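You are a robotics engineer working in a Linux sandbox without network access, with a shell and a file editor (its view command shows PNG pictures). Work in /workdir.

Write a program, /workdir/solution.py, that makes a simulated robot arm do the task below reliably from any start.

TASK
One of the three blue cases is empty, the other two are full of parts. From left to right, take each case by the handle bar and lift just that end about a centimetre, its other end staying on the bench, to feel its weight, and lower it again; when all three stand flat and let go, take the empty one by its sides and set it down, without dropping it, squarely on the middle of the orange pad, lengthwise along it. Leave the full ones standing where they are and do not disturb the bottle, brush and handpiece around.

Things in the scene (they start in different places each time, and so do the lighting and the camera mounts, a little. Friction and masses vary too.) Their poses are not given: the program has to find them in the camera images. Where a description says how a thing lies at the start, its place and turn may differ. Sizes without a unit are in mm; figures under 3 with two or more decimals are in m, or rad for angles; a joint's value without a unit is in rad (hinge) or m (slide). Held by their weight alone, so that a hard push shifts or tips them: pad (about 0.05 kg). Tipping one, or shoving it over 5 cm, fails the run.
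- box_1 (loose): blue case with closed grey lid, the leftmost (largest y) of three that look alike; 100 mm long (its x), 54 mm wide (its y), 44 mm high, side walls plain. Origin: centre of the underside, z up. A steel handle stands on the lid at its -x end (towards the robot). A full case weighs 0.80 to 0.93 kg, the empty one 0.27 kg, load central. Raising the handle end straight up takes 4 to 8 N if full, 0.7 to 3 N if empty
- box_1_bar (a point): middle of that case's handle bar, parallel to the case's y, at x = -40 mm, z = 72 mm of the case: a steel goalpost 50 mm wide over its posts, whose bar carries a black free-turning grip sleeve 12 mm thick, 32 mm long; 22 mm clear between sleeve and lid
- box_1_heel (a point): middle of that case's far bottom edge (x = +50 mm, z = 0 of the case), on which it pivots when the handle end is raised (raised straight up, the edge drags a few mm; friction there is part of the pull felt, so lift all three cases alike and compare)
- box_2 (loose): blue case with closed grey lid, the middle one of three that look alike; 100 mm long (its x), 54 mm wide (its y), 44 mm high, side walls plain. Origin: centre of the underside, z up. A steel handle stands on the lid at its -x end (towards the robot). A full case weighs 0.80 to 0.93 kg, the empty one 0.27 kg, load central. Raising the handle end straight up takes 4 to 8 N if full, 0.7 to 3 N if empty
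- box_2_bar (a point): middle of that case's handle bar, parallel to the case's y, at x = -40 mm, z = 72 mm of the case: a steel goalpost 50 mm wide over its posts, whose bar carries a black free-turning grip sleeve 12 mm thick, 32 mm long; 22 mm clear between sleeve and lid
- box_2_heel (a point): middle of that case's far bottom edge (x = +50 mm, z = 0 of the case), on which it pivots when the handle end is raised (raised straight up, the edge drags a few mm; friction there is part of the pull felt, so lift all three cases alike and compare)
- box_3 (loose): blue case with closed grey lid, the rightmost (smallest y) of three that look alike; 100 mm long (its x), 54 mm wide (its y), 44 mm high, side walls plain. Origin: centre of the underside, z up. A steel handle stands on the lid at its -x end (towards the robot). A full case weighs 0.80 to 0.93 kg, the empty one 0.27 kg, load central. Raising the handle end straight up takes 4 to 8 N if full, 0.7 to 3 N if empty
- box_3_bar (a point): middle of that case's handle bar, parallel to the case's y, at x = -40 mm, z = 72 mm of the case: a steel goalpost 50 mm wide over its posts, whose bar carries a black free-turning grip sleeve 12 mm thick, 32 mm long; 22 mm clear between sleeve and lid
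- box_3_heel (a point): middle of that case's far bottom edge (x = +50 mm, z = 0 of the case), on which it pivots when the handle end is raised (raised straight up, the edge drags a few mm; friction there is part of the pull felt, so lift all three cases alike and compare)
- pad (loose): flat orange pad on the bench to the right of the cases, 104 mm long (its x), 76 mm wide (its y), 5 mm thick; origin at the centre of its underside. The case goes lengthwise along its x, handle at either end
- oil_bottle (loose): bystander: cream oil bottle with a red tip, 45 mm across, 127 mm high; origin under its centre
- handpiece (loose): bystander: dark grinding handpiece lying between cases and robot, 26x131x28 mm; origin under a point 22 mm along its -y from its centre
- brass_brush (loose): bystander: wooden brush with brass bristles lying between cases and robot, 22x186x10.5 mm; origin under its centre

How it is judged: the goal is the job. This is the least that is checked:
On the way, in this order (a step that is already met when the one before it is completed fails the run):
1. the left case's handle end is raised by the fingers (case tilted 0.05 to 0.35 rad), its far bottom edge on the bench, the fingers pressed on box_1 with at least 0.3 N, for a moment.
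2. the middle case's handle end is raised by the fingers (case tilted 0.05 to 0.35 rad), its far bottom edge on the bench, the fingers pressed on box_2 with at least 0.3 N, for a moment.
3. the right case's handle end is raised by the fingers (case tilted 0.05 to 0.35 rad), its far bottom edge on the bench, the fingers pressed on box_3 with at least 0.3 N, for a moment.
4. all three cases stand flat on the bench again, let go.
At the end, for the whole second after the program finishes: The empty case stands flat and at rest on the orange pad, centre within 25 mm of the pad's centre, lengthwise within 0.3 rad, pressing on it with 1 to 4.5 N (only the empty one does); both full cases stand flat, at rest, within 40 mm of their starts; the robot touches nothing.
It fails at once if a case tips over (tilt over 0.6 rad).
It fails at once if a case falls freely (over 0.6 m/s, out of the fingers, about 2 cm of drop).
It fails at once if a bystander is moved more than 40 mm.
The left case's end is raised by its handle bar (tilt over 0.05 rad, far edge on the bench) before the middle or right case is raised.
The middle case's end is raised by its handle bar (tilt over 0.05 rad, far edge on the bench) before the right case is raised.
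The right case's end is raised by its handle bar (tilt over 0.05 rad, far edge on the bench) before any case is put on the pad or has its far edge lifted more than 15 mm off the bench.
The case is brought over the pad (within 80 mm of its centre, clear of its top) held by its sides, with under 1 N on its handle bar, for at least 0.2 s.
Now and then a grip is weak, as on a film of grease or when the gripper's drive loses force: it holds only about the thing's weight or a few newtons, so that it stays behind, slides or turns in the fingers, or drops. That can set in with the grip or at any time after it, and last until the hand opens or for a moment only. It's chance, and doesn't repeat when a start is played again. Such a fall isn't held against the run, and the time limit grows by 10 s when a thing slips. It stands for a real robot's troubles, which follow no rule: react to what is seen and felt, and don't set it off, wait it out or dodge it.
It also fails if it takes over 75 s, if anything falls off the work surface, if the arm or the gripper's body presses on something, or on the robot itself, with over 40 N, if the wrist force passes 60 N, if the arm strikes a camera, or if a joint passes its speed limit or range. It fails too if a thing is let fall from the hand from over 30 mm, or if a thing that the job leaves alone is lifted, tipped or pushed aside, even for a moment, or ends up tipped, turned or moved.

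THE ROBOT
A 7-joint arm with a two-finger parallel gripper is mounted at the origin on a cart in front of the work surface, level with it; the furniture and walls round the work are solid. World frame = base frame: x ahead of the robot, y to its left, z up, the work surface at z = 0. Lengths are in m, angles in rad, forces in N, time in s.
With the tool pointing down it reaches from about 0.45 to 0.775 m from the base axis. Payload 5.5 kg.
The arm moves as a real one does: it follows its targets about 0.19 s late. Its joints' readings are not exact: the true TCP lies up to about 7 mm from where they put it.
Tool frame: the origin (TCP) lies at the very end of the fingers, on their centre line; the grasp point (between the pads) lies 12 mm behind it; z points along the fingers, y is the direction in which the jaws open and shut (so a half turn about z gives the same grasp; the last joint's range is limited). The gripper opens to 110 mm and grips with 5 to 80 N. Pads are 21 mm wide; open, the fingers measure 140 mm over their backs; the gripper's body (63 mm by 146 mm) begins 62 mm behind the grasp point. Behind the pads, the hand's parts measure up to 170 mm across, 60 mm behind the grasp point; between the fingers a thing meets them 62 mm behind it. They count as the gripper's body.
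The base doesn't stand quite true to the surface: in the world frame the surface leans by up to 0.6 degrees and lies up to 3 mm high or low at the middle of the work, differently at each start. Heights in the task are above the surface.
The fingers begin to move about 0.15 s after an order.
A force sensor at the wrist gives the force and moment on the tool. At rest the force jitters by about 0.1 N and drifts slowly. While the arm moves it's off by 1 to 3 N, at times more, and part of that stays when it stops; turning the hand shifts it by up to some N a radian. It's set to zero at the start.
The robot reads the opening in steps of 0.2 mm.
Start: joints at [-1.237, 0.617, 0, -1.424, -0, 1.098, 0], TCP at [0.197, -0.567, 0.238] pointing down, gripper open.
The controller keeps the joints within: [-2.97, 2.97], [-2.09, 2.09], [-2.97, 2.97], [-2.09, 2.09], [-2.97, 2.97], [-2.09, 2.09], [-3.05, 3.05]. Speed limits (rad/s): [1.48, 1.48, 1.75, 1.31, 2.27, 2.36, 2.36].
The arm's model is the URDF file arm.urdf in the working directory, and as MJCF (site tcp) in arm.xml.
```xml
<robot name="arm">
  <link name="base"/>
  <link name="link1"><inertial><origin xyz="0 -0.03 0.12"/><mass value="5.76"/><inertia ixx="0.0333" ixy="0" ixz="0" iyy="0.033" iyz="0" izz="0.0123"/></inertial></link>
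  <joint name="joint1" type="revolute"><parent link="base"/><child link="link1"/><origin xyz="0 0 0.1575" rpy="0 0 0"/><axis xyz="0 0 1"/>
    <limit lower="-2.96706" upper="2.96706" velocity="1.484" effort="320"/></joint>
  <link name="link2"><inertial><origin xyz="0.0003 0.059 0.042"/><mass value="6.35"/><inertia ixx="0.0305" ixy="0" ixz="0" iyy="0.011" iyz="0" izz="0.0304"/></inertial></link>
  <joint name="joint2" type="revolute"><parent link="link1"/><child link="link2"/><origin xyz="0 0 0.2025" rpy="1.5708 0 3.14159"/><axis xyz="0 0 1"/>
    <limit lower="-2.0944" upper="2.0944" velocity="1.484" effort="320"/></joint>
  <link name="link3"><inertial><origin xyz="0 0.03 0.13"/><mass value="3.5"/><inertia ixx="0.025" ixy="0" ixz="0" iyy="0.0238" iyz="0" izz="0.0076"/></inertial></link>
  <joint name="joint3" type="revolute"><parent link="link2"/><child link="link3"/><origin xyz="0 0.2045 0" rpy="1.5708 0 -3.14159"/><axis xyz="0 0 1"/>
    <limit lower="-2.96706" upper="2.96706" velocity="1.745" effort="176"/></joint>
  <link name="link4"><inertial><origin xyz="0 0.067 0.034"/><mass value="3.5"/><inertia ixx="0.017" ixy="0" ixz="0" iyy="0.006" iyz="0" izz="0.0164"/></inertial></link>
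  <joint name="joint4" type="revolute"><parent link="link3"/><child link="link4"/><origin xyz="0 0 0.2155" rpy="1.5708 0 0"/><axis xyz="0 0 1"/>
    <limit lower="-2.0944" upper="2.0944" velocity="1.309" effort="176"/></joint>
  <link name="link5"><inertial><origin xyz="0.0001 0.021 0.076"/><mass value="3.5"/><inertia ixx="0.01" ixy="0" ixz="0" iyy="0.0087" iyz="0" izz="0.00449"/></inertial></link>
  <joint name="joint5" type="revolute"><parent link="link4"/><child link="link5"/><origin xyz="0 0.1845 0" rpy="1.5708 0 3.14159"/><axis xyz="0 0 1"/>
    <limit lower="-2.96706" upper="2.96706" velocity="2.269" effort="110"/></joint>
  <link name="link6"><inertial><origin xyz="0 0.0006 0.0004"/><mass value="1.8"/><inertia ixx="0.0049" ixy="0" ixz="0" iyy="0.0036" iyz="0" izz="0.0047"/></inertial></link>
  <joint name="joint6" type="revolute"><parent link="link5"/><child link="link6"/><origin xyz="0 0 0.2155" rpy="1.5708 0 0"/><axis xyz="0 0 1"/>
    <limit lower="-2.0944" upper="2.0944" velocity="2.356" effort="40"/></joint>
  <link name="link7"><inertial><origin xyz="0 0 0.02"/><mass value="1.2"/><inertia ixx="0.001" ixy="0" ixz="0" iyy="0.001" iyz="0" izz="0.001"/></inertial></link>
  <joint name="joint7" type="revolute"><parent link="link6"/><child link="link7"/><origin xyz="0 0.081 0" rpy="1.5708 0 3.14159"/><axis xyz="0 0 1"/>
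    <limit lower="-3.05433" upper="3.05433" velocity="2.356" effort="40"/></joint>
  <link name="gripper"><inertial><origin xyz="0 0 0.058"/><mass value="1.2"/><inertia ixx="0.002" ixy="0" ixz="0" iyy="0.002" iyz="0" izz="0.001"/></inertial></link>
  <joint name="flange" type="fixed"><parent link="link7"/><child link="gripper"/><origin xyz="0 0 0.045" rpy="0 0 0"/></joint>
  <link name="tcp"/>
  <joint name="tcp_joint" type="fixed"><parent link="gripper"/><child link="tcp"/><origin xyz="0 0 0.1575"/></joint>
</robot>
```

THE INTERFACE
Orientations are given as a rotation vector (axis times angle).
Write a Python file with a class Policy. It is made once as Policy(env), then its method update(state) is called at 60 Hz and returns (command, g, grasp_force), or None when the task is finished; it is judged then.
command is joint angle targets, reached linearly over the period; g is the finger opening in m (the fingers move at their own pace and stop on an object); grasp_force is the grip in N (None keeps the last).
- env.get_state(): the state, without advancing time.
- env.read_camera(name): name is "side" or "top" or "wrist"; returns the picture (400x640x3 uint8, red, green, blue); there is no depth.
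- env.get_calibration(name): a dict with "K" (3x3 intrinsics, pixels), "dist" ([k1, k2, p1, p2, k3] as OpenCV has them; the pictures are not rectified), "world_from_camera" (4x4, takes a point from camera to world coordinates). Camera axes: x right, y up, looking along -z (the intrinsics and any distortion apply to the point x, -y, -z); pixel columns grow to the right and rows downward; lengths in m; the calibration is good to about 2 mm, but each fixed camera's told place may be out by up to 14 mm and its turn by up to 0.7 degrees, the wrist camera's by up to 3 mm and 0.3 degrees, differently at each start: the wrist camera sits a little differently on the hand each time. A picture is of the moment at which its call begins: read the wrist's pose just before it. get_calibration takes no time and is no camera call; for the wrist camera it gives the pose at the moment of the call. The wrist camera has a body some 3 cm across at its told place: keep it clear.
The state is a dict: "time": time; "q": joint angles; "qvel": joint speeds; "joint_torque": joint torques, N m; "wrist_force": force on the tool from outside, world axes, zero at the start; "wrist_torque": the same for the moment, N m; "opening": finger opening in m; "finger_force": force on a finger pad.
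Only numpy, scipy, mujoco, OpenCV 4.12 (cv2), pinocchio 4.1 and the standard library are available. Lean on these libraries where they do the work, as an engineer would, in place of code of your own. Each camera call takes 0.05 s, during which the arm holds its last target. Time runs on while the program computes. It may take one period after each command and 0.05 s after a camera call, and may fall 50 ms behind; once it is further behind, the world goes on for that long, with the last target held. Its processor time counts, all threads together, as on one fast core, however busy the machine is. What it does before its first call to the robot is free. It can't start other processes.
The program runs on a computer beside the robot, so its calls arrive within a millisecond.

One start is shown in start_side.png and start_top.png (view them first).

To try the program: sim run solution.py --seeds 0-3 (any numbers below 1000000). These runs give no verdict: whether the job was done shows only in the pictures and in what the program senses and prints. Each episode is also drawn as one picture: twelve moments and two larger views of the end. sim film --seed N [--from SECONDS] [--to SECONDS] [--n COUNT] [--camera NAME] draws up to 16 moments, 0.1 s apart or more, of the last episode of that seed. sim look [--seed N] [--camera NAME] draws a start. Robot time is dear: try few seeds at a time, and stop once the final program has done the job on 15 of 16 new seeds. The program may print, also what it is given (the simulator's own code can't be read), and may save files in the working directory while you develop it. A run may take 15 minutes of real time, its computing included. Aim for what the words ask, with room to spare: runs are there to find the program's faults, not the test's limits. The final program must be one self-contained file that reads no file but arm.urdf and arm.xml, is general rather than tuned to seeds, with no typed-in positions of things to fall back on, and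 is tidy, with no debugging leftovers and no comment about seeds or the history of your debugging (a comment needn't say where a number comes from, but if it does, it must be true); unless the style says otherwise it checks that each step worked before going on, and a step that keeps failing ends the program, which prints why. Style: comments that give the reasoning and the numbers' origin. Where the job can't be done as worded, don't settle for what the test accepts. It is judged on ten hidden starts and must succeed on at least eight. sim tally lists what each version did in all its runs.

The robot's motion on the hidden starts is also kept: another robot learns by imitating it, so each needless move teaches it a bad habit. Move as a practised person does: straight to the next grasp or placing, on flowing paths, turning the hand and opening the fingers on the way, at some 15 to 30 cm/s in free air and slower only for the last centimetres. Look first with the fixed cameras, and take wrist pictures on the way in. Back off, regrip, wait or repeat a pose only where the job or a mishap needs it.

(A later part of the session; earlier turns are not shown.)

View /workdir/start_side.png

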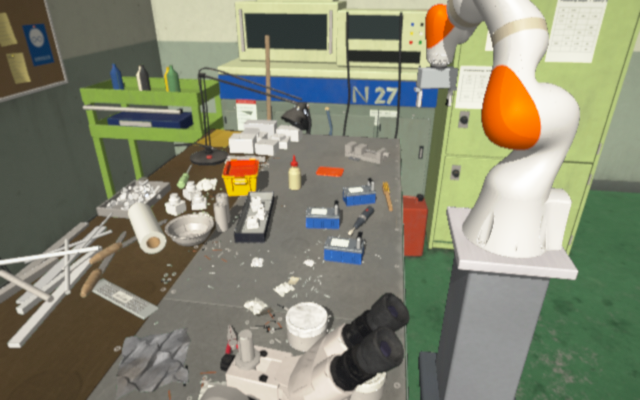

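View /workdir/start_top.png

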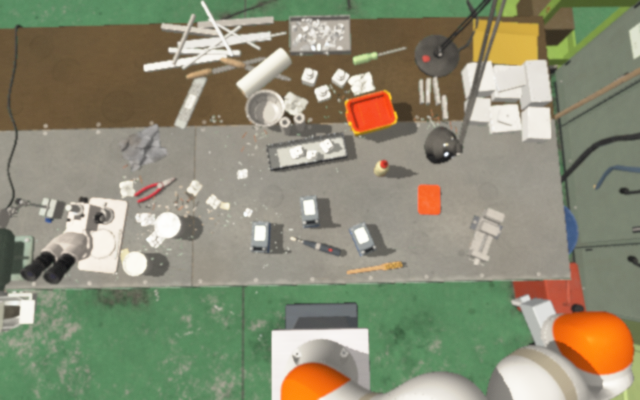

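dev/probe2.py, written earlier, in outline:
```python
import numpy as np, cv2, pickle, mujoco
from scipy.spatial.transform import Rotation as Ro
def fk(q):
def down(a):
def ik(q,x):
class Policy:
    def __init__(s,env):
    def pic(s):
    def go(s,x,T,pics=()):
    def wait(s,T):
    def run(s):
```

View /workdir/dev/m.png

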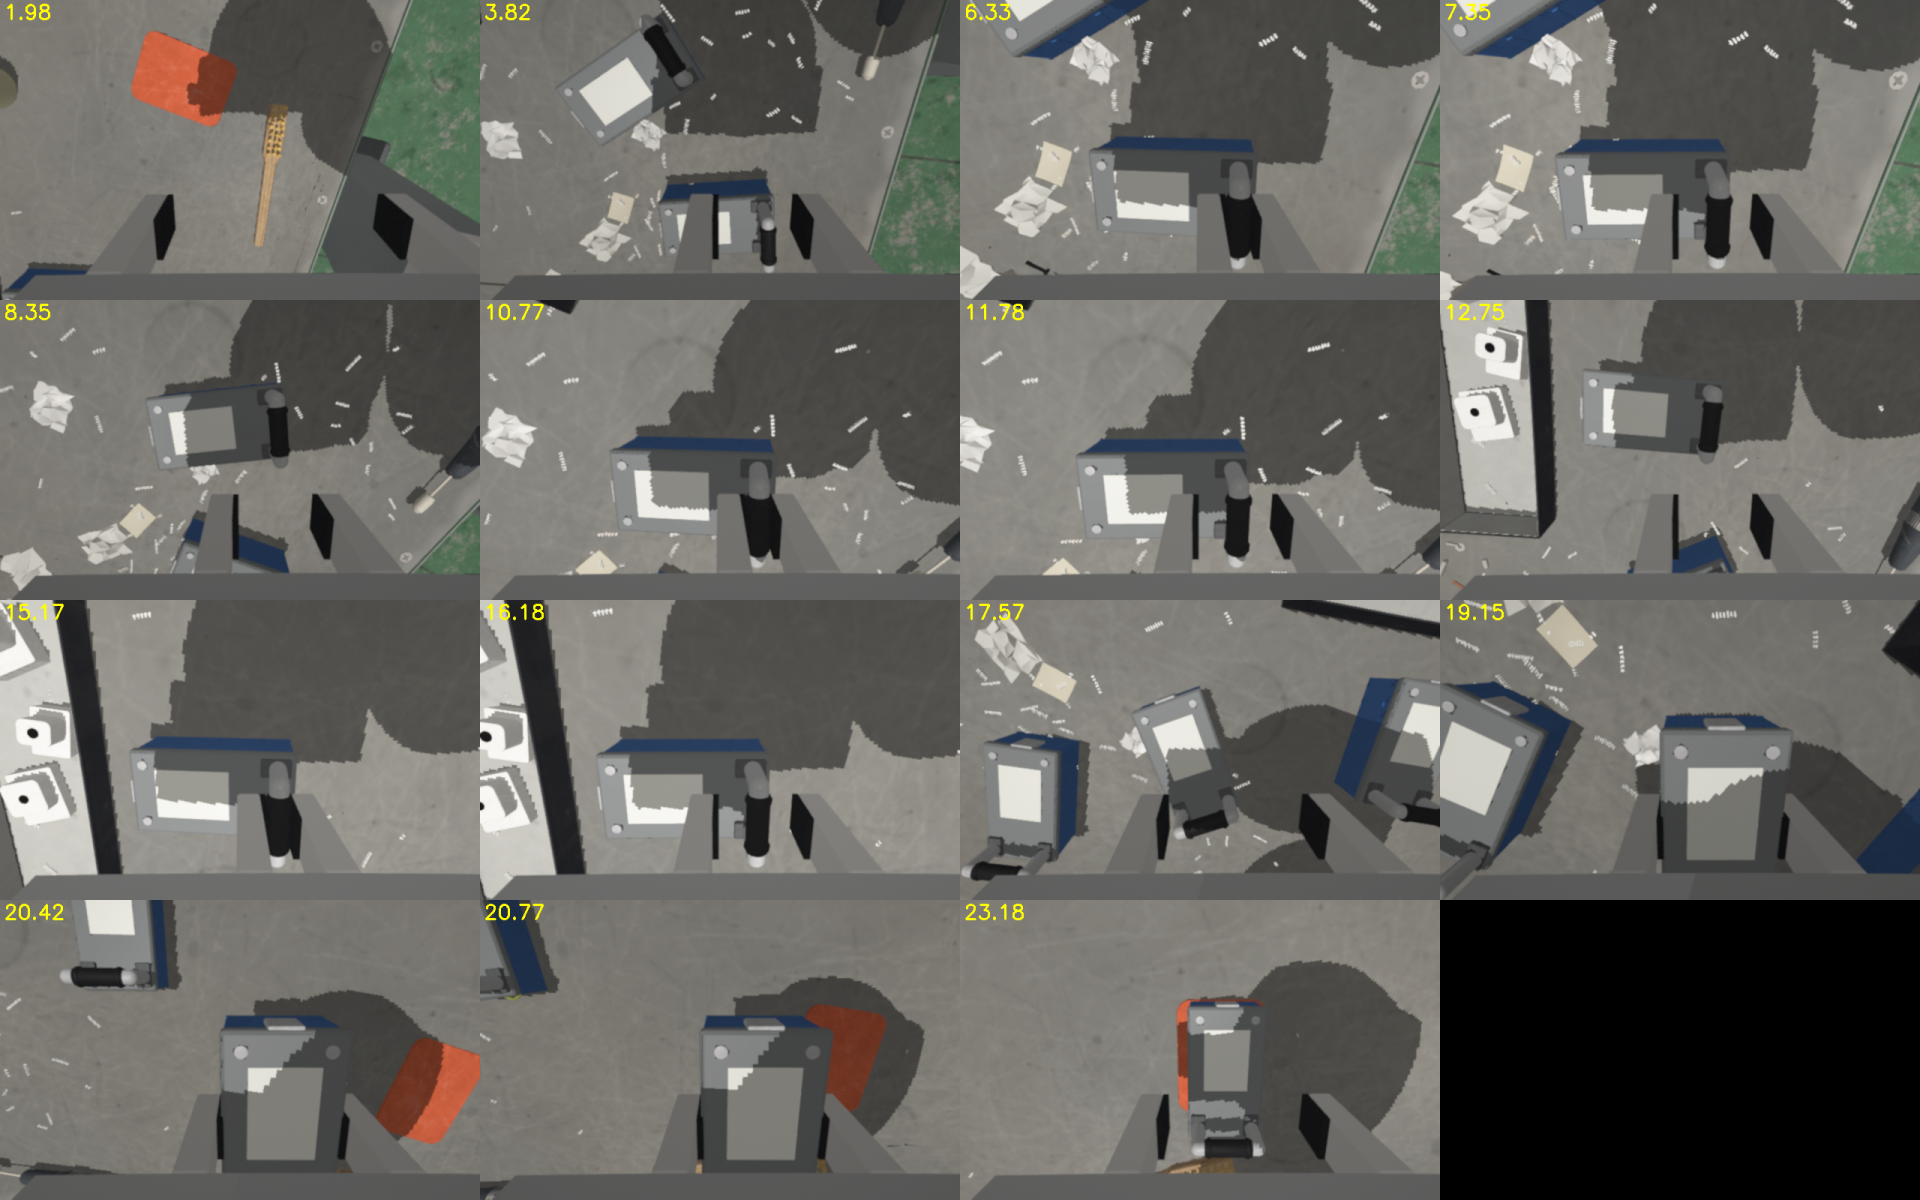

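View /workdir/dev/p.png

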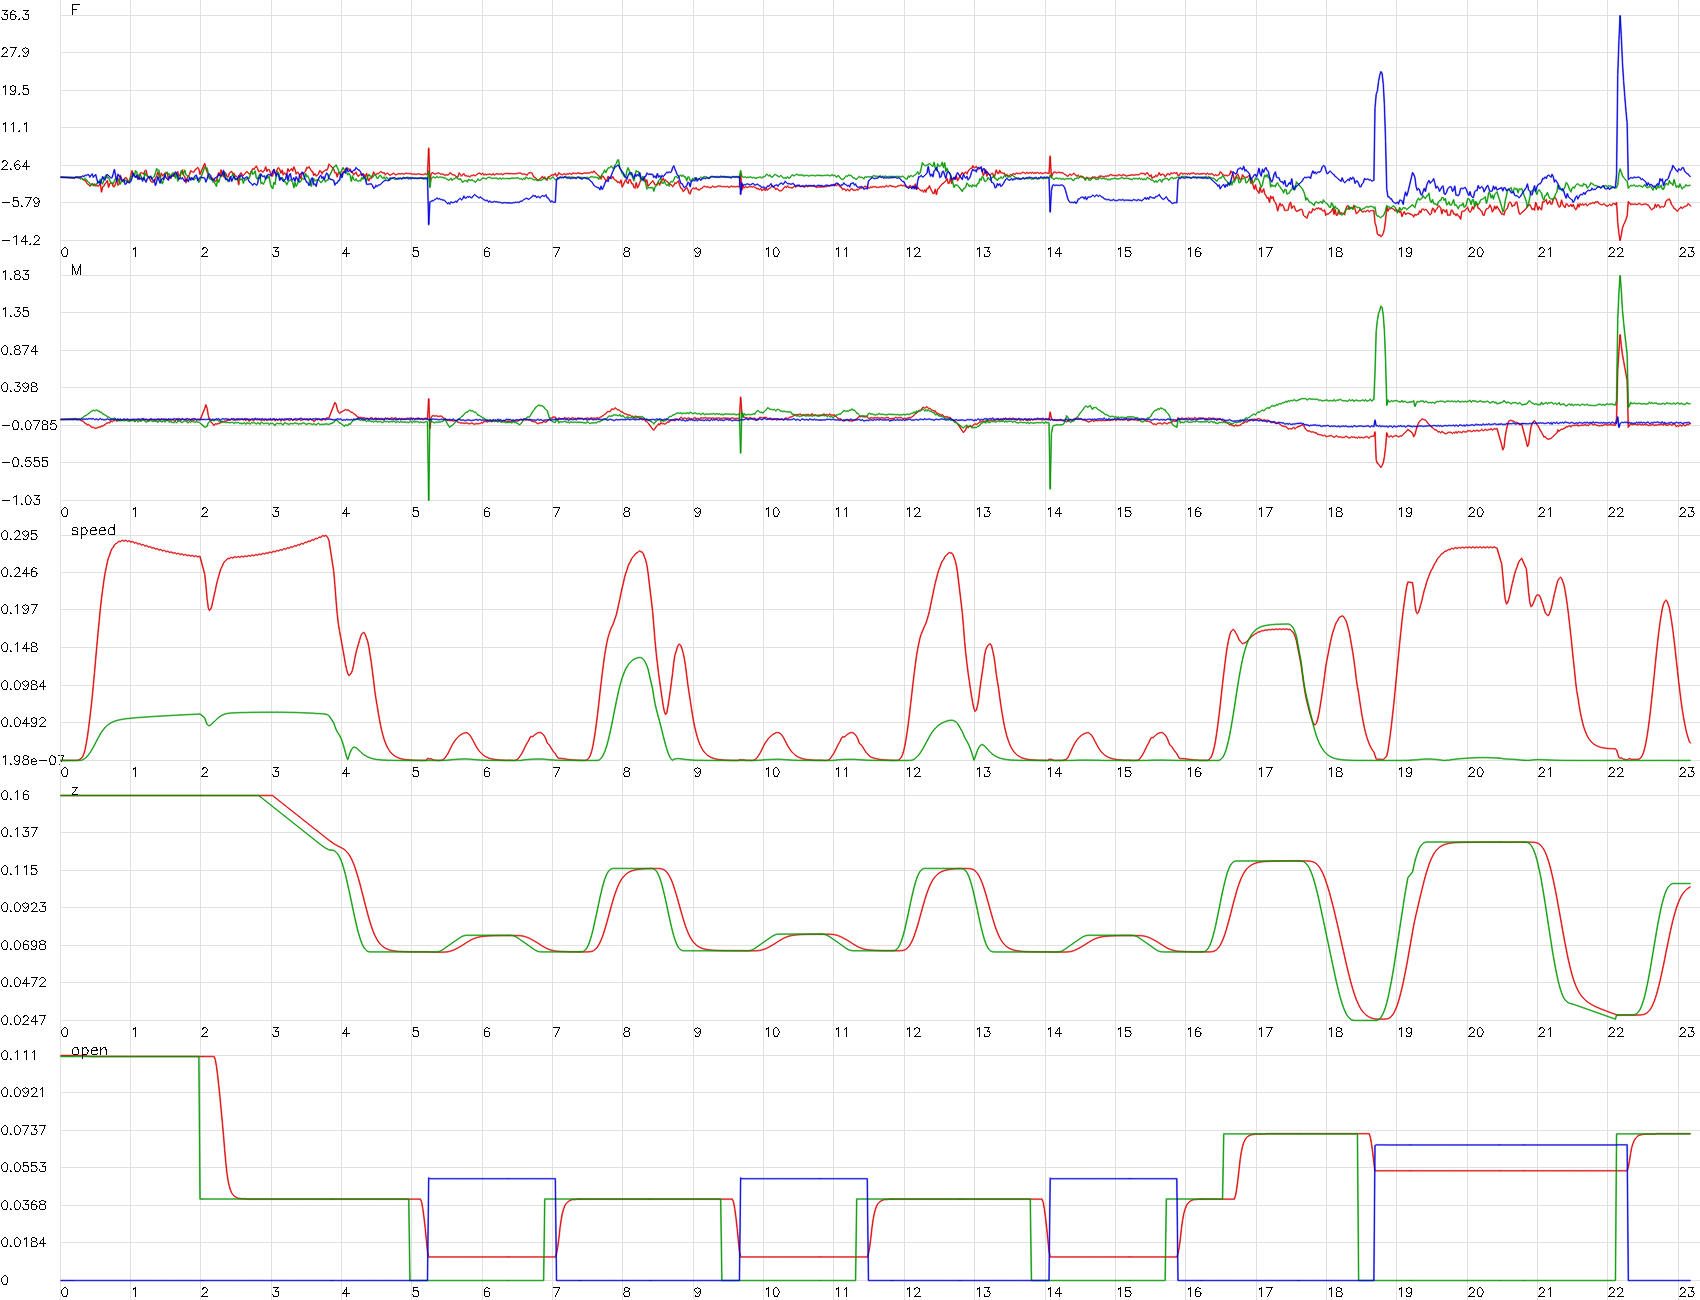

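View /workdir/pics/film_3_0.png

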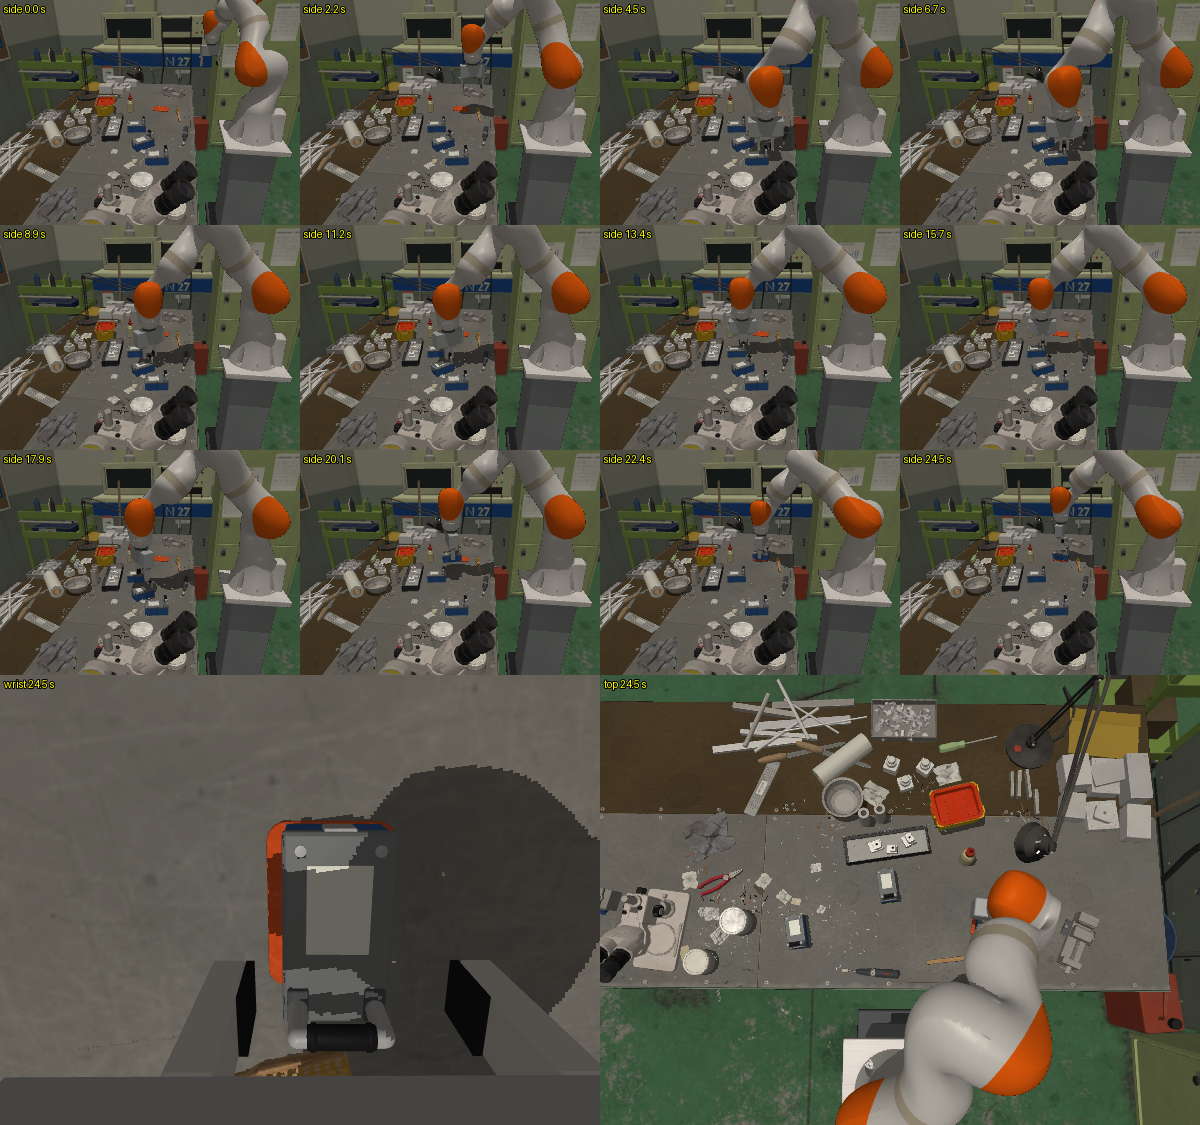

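```bash
cd /workdir; cat > dev/t7.py <<'E'
import sys,glob; sys.path.insert(0,'dev')
from probe2 import *
from scipy.signal import lfilter
from scipy.optimize import least_squares
np.set_printoptions(precision=4,suppress=True,linewidth=200)
l,p=pickle.load(open(glob.glob('dev/logs/0_*')[0],'rb'));l=l[:-1]
t=np.array([x[0]['time'] for x in l]);Q=np.array([x[0]['q'] for x in l]);C=np.array([x[1][0] for x in l])
tt=np.arange(0,t[-1],.001);te=np.r_[t[1:],t[-1]+1/60]
kt=np.ravel(np.c_[te-1/60+1e-6,te]);kv=np.stack([np.r_[C[:1],C[:-1]],C],1).reshape(-1,7)
for j in (0,1,3,6):
    u=np.interp(tt,kt,kv[:,j])-Q[0,j]
    def f(x):
        y=u
        for tau in x[1:]: a=1-np.exp(-.001/abs(tau));y=lfilter([a],[1,a-1],y)
        return np.interp(t-x[0],tt,y)+Q[0,j]-Q[:,j]
    r=least_squares(f,[.04,.1,.04]);print(j,r.x,np.abs(r.fun).max())
for a,b in((5.15,5.3),(18.6,18.75),(22.03,22.3)):
  for x in l:
    if a<x[0]['time']<b: s=x[0];print(f"{s['time']:.3f} {s['opening']:.4f} {s['finger_force']:.1f} z {fk(s['q'])[0][2]*1e3:.2f}",s['wrist_force'].round(1))
q=np.array([-.55,.8,0,-1.3,0,1.0,2.6])
for r in (.46,.7):
  for q3 in (0,.1,.2,.3,.4,.5,.6):
    q[2]=q3
    for _ in range(5): q=ik(q,np.array([r*np.cos(-.55),r*np.sin(-.55),.03,-.55-3.14]))
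    print(r,q)
E
python3 dev/t7.py
```

```text
0 [0.0376 0.094  0.0482] 0.00011784784162703621
1 [0.0385 0.0947 0.0466] 0.0008778350522228306
3 [0.0347 0.0945 0.0504] 0.001220334694048919
6 [0.0332 0.0973 0.0493] 0.0001483151615294942
5.167 0.0309 0.0 z 65.92 [ 0.6 -0.4 -0.2]
5.183 0.0258 0.0 z 65.92 [ 0.8 -0.1 -0.3]
5.200 0.0201 0.0 z 65.92 [ 0.6 -0.2 -0.4]
5.217 0.0143 0.0 z 65.92 [ 0.7 -0.3 -0.1]
5.233 0.0116 15.1 z 65.90 [  6.5   1.3 -10.7]
5.250 0.0116 15.0 z 65.87 [-0.7 -2.3 -5.6]
5.267 0.0116 15.0 z 65.84 [ 0.7 -0.5 -5.4]
5.283 0.0116 15.0 z 65.82 [ 1.  -0.1 -5.3]
18.617 0.0704 0.0 z 26.44 [-7.6 -6.6 -0.6]
18.633 0.0672 0.0 z 26.16 [-7.5 -6.6 -0.8]
18.650 0.0629 0.0 z 25.92 [-7.5 -6.6 -0.8]
18.667 0.0578 0.0 z 25.72 [-7.5 -6.9 -0.7]
18.683 0.0539 19.9 z 25.55 [-10.3  -6.7  15.5]
18.700 0.0539 20.0 z 25.50 [-11.1  -8.3  18.6]
18.717 0.0539 20.0 z 25.50 [-12.7  -8.8  19.4]
18.733 0.0539 20.0 z 25.49 [-13.1  -8.7  21.5]
22.033 0.0539 20.0 z 29.36 [-6.3 -2.  -2.4]
22.050 0.0539 20.0 z 29.11 [-6.3 -2.1 -2.4]
22.067 0.0539 20.0 z 28.85 [-5.9 -2.2 -2.2]
22.083 0.0539 20.0 z 28.60 [-6.  -2.3 -2.4]
22.100 0.0539 20.0 z 28.34 [-6.2 -2.4 -2.3]
22.117 0.0539 20.0 z 28.09 [-5.7 -2.4  0.7]
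22.133 0.0539 20.0 z 27.88 [-10.2  -1.7  23. ]
22.150 0.0539 20.0 z 27.81 [-12.7   0.9  30.8]
22.167 0.0539 20.0 z 27.77 [-14.2   1.9  36.3]
22.183 0.0539 20.0 z 27.80 [-13.    1.1  31.9]
22.200 0.0539 20.0 z 27.84 [-11.5   0.4  25.8]
22.217 0.0539 20.0 z 27.86 [-10.7  -0.1  21.6]
22.233 0.0539 20.0 z 27.88 [-10.2  -0.3  18. ]
22.250 0.0539 20.0 z 27.90 [-9.5 -0.7 14.7]
22.267 0.0539 20.0 z 27.92 [-8.7 -0.9 12.2]
22.283 0.0556 0.0 z 27.91 [-5.5 -2.5 -0.5]
0.46 [-0.55    0.7351  0.     -1.9444 -0.      0.4621  3.14  ]
0.46 [-0.6309  0.7378  0.1    -1.9444 -0.1499  0.4664  3.2673]
0.46 [-0.7115  0.746   0.2    -1.9444 -0.2968  0.4792  3.3912]
0.46 [-0.7916  0.76    0.3    -1.9444 -0.4381  0.5006  3.5089]
0.46 [-0.8707  0.7801  0.4    -1.9444 -0.5722  0.5304  3.6183]
0.46 [-0.9486  0.807   0.5    -1.9444 -0.6981  0.5688  3.7181]
0.46 [-1.0248  0.8413  0.6    -1.9444 -0.816   0.6162  3.8077]
0.7 [-0.55    1.1075  0.     -1.0888 -0.      0.9453  3.14  ]
0.7 [-0.6006  1.1098  0.1    -1.0888 -0.1103  0.9479  3.1986]
0.7 [-0.6508  1.1166  0.2    -1.0888 -0.2204  0.9558  3.2565]
0.7 [-0.7002  1.128   0.3    -1.0888 -0.3299  0.9689  3.3131]
0.7 [-0.7485  1.1439  0.4    -1.0888 -0.4387  0.9873  3.3678]
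0.7 [-0.7952  1.1646  0.5    -1.0888 -0.5466  1.0109  3.42  ]
0.7 [-0.8399  1.1899  0.6    -1.0888 -0.6535  1.0396  3.4691]
```

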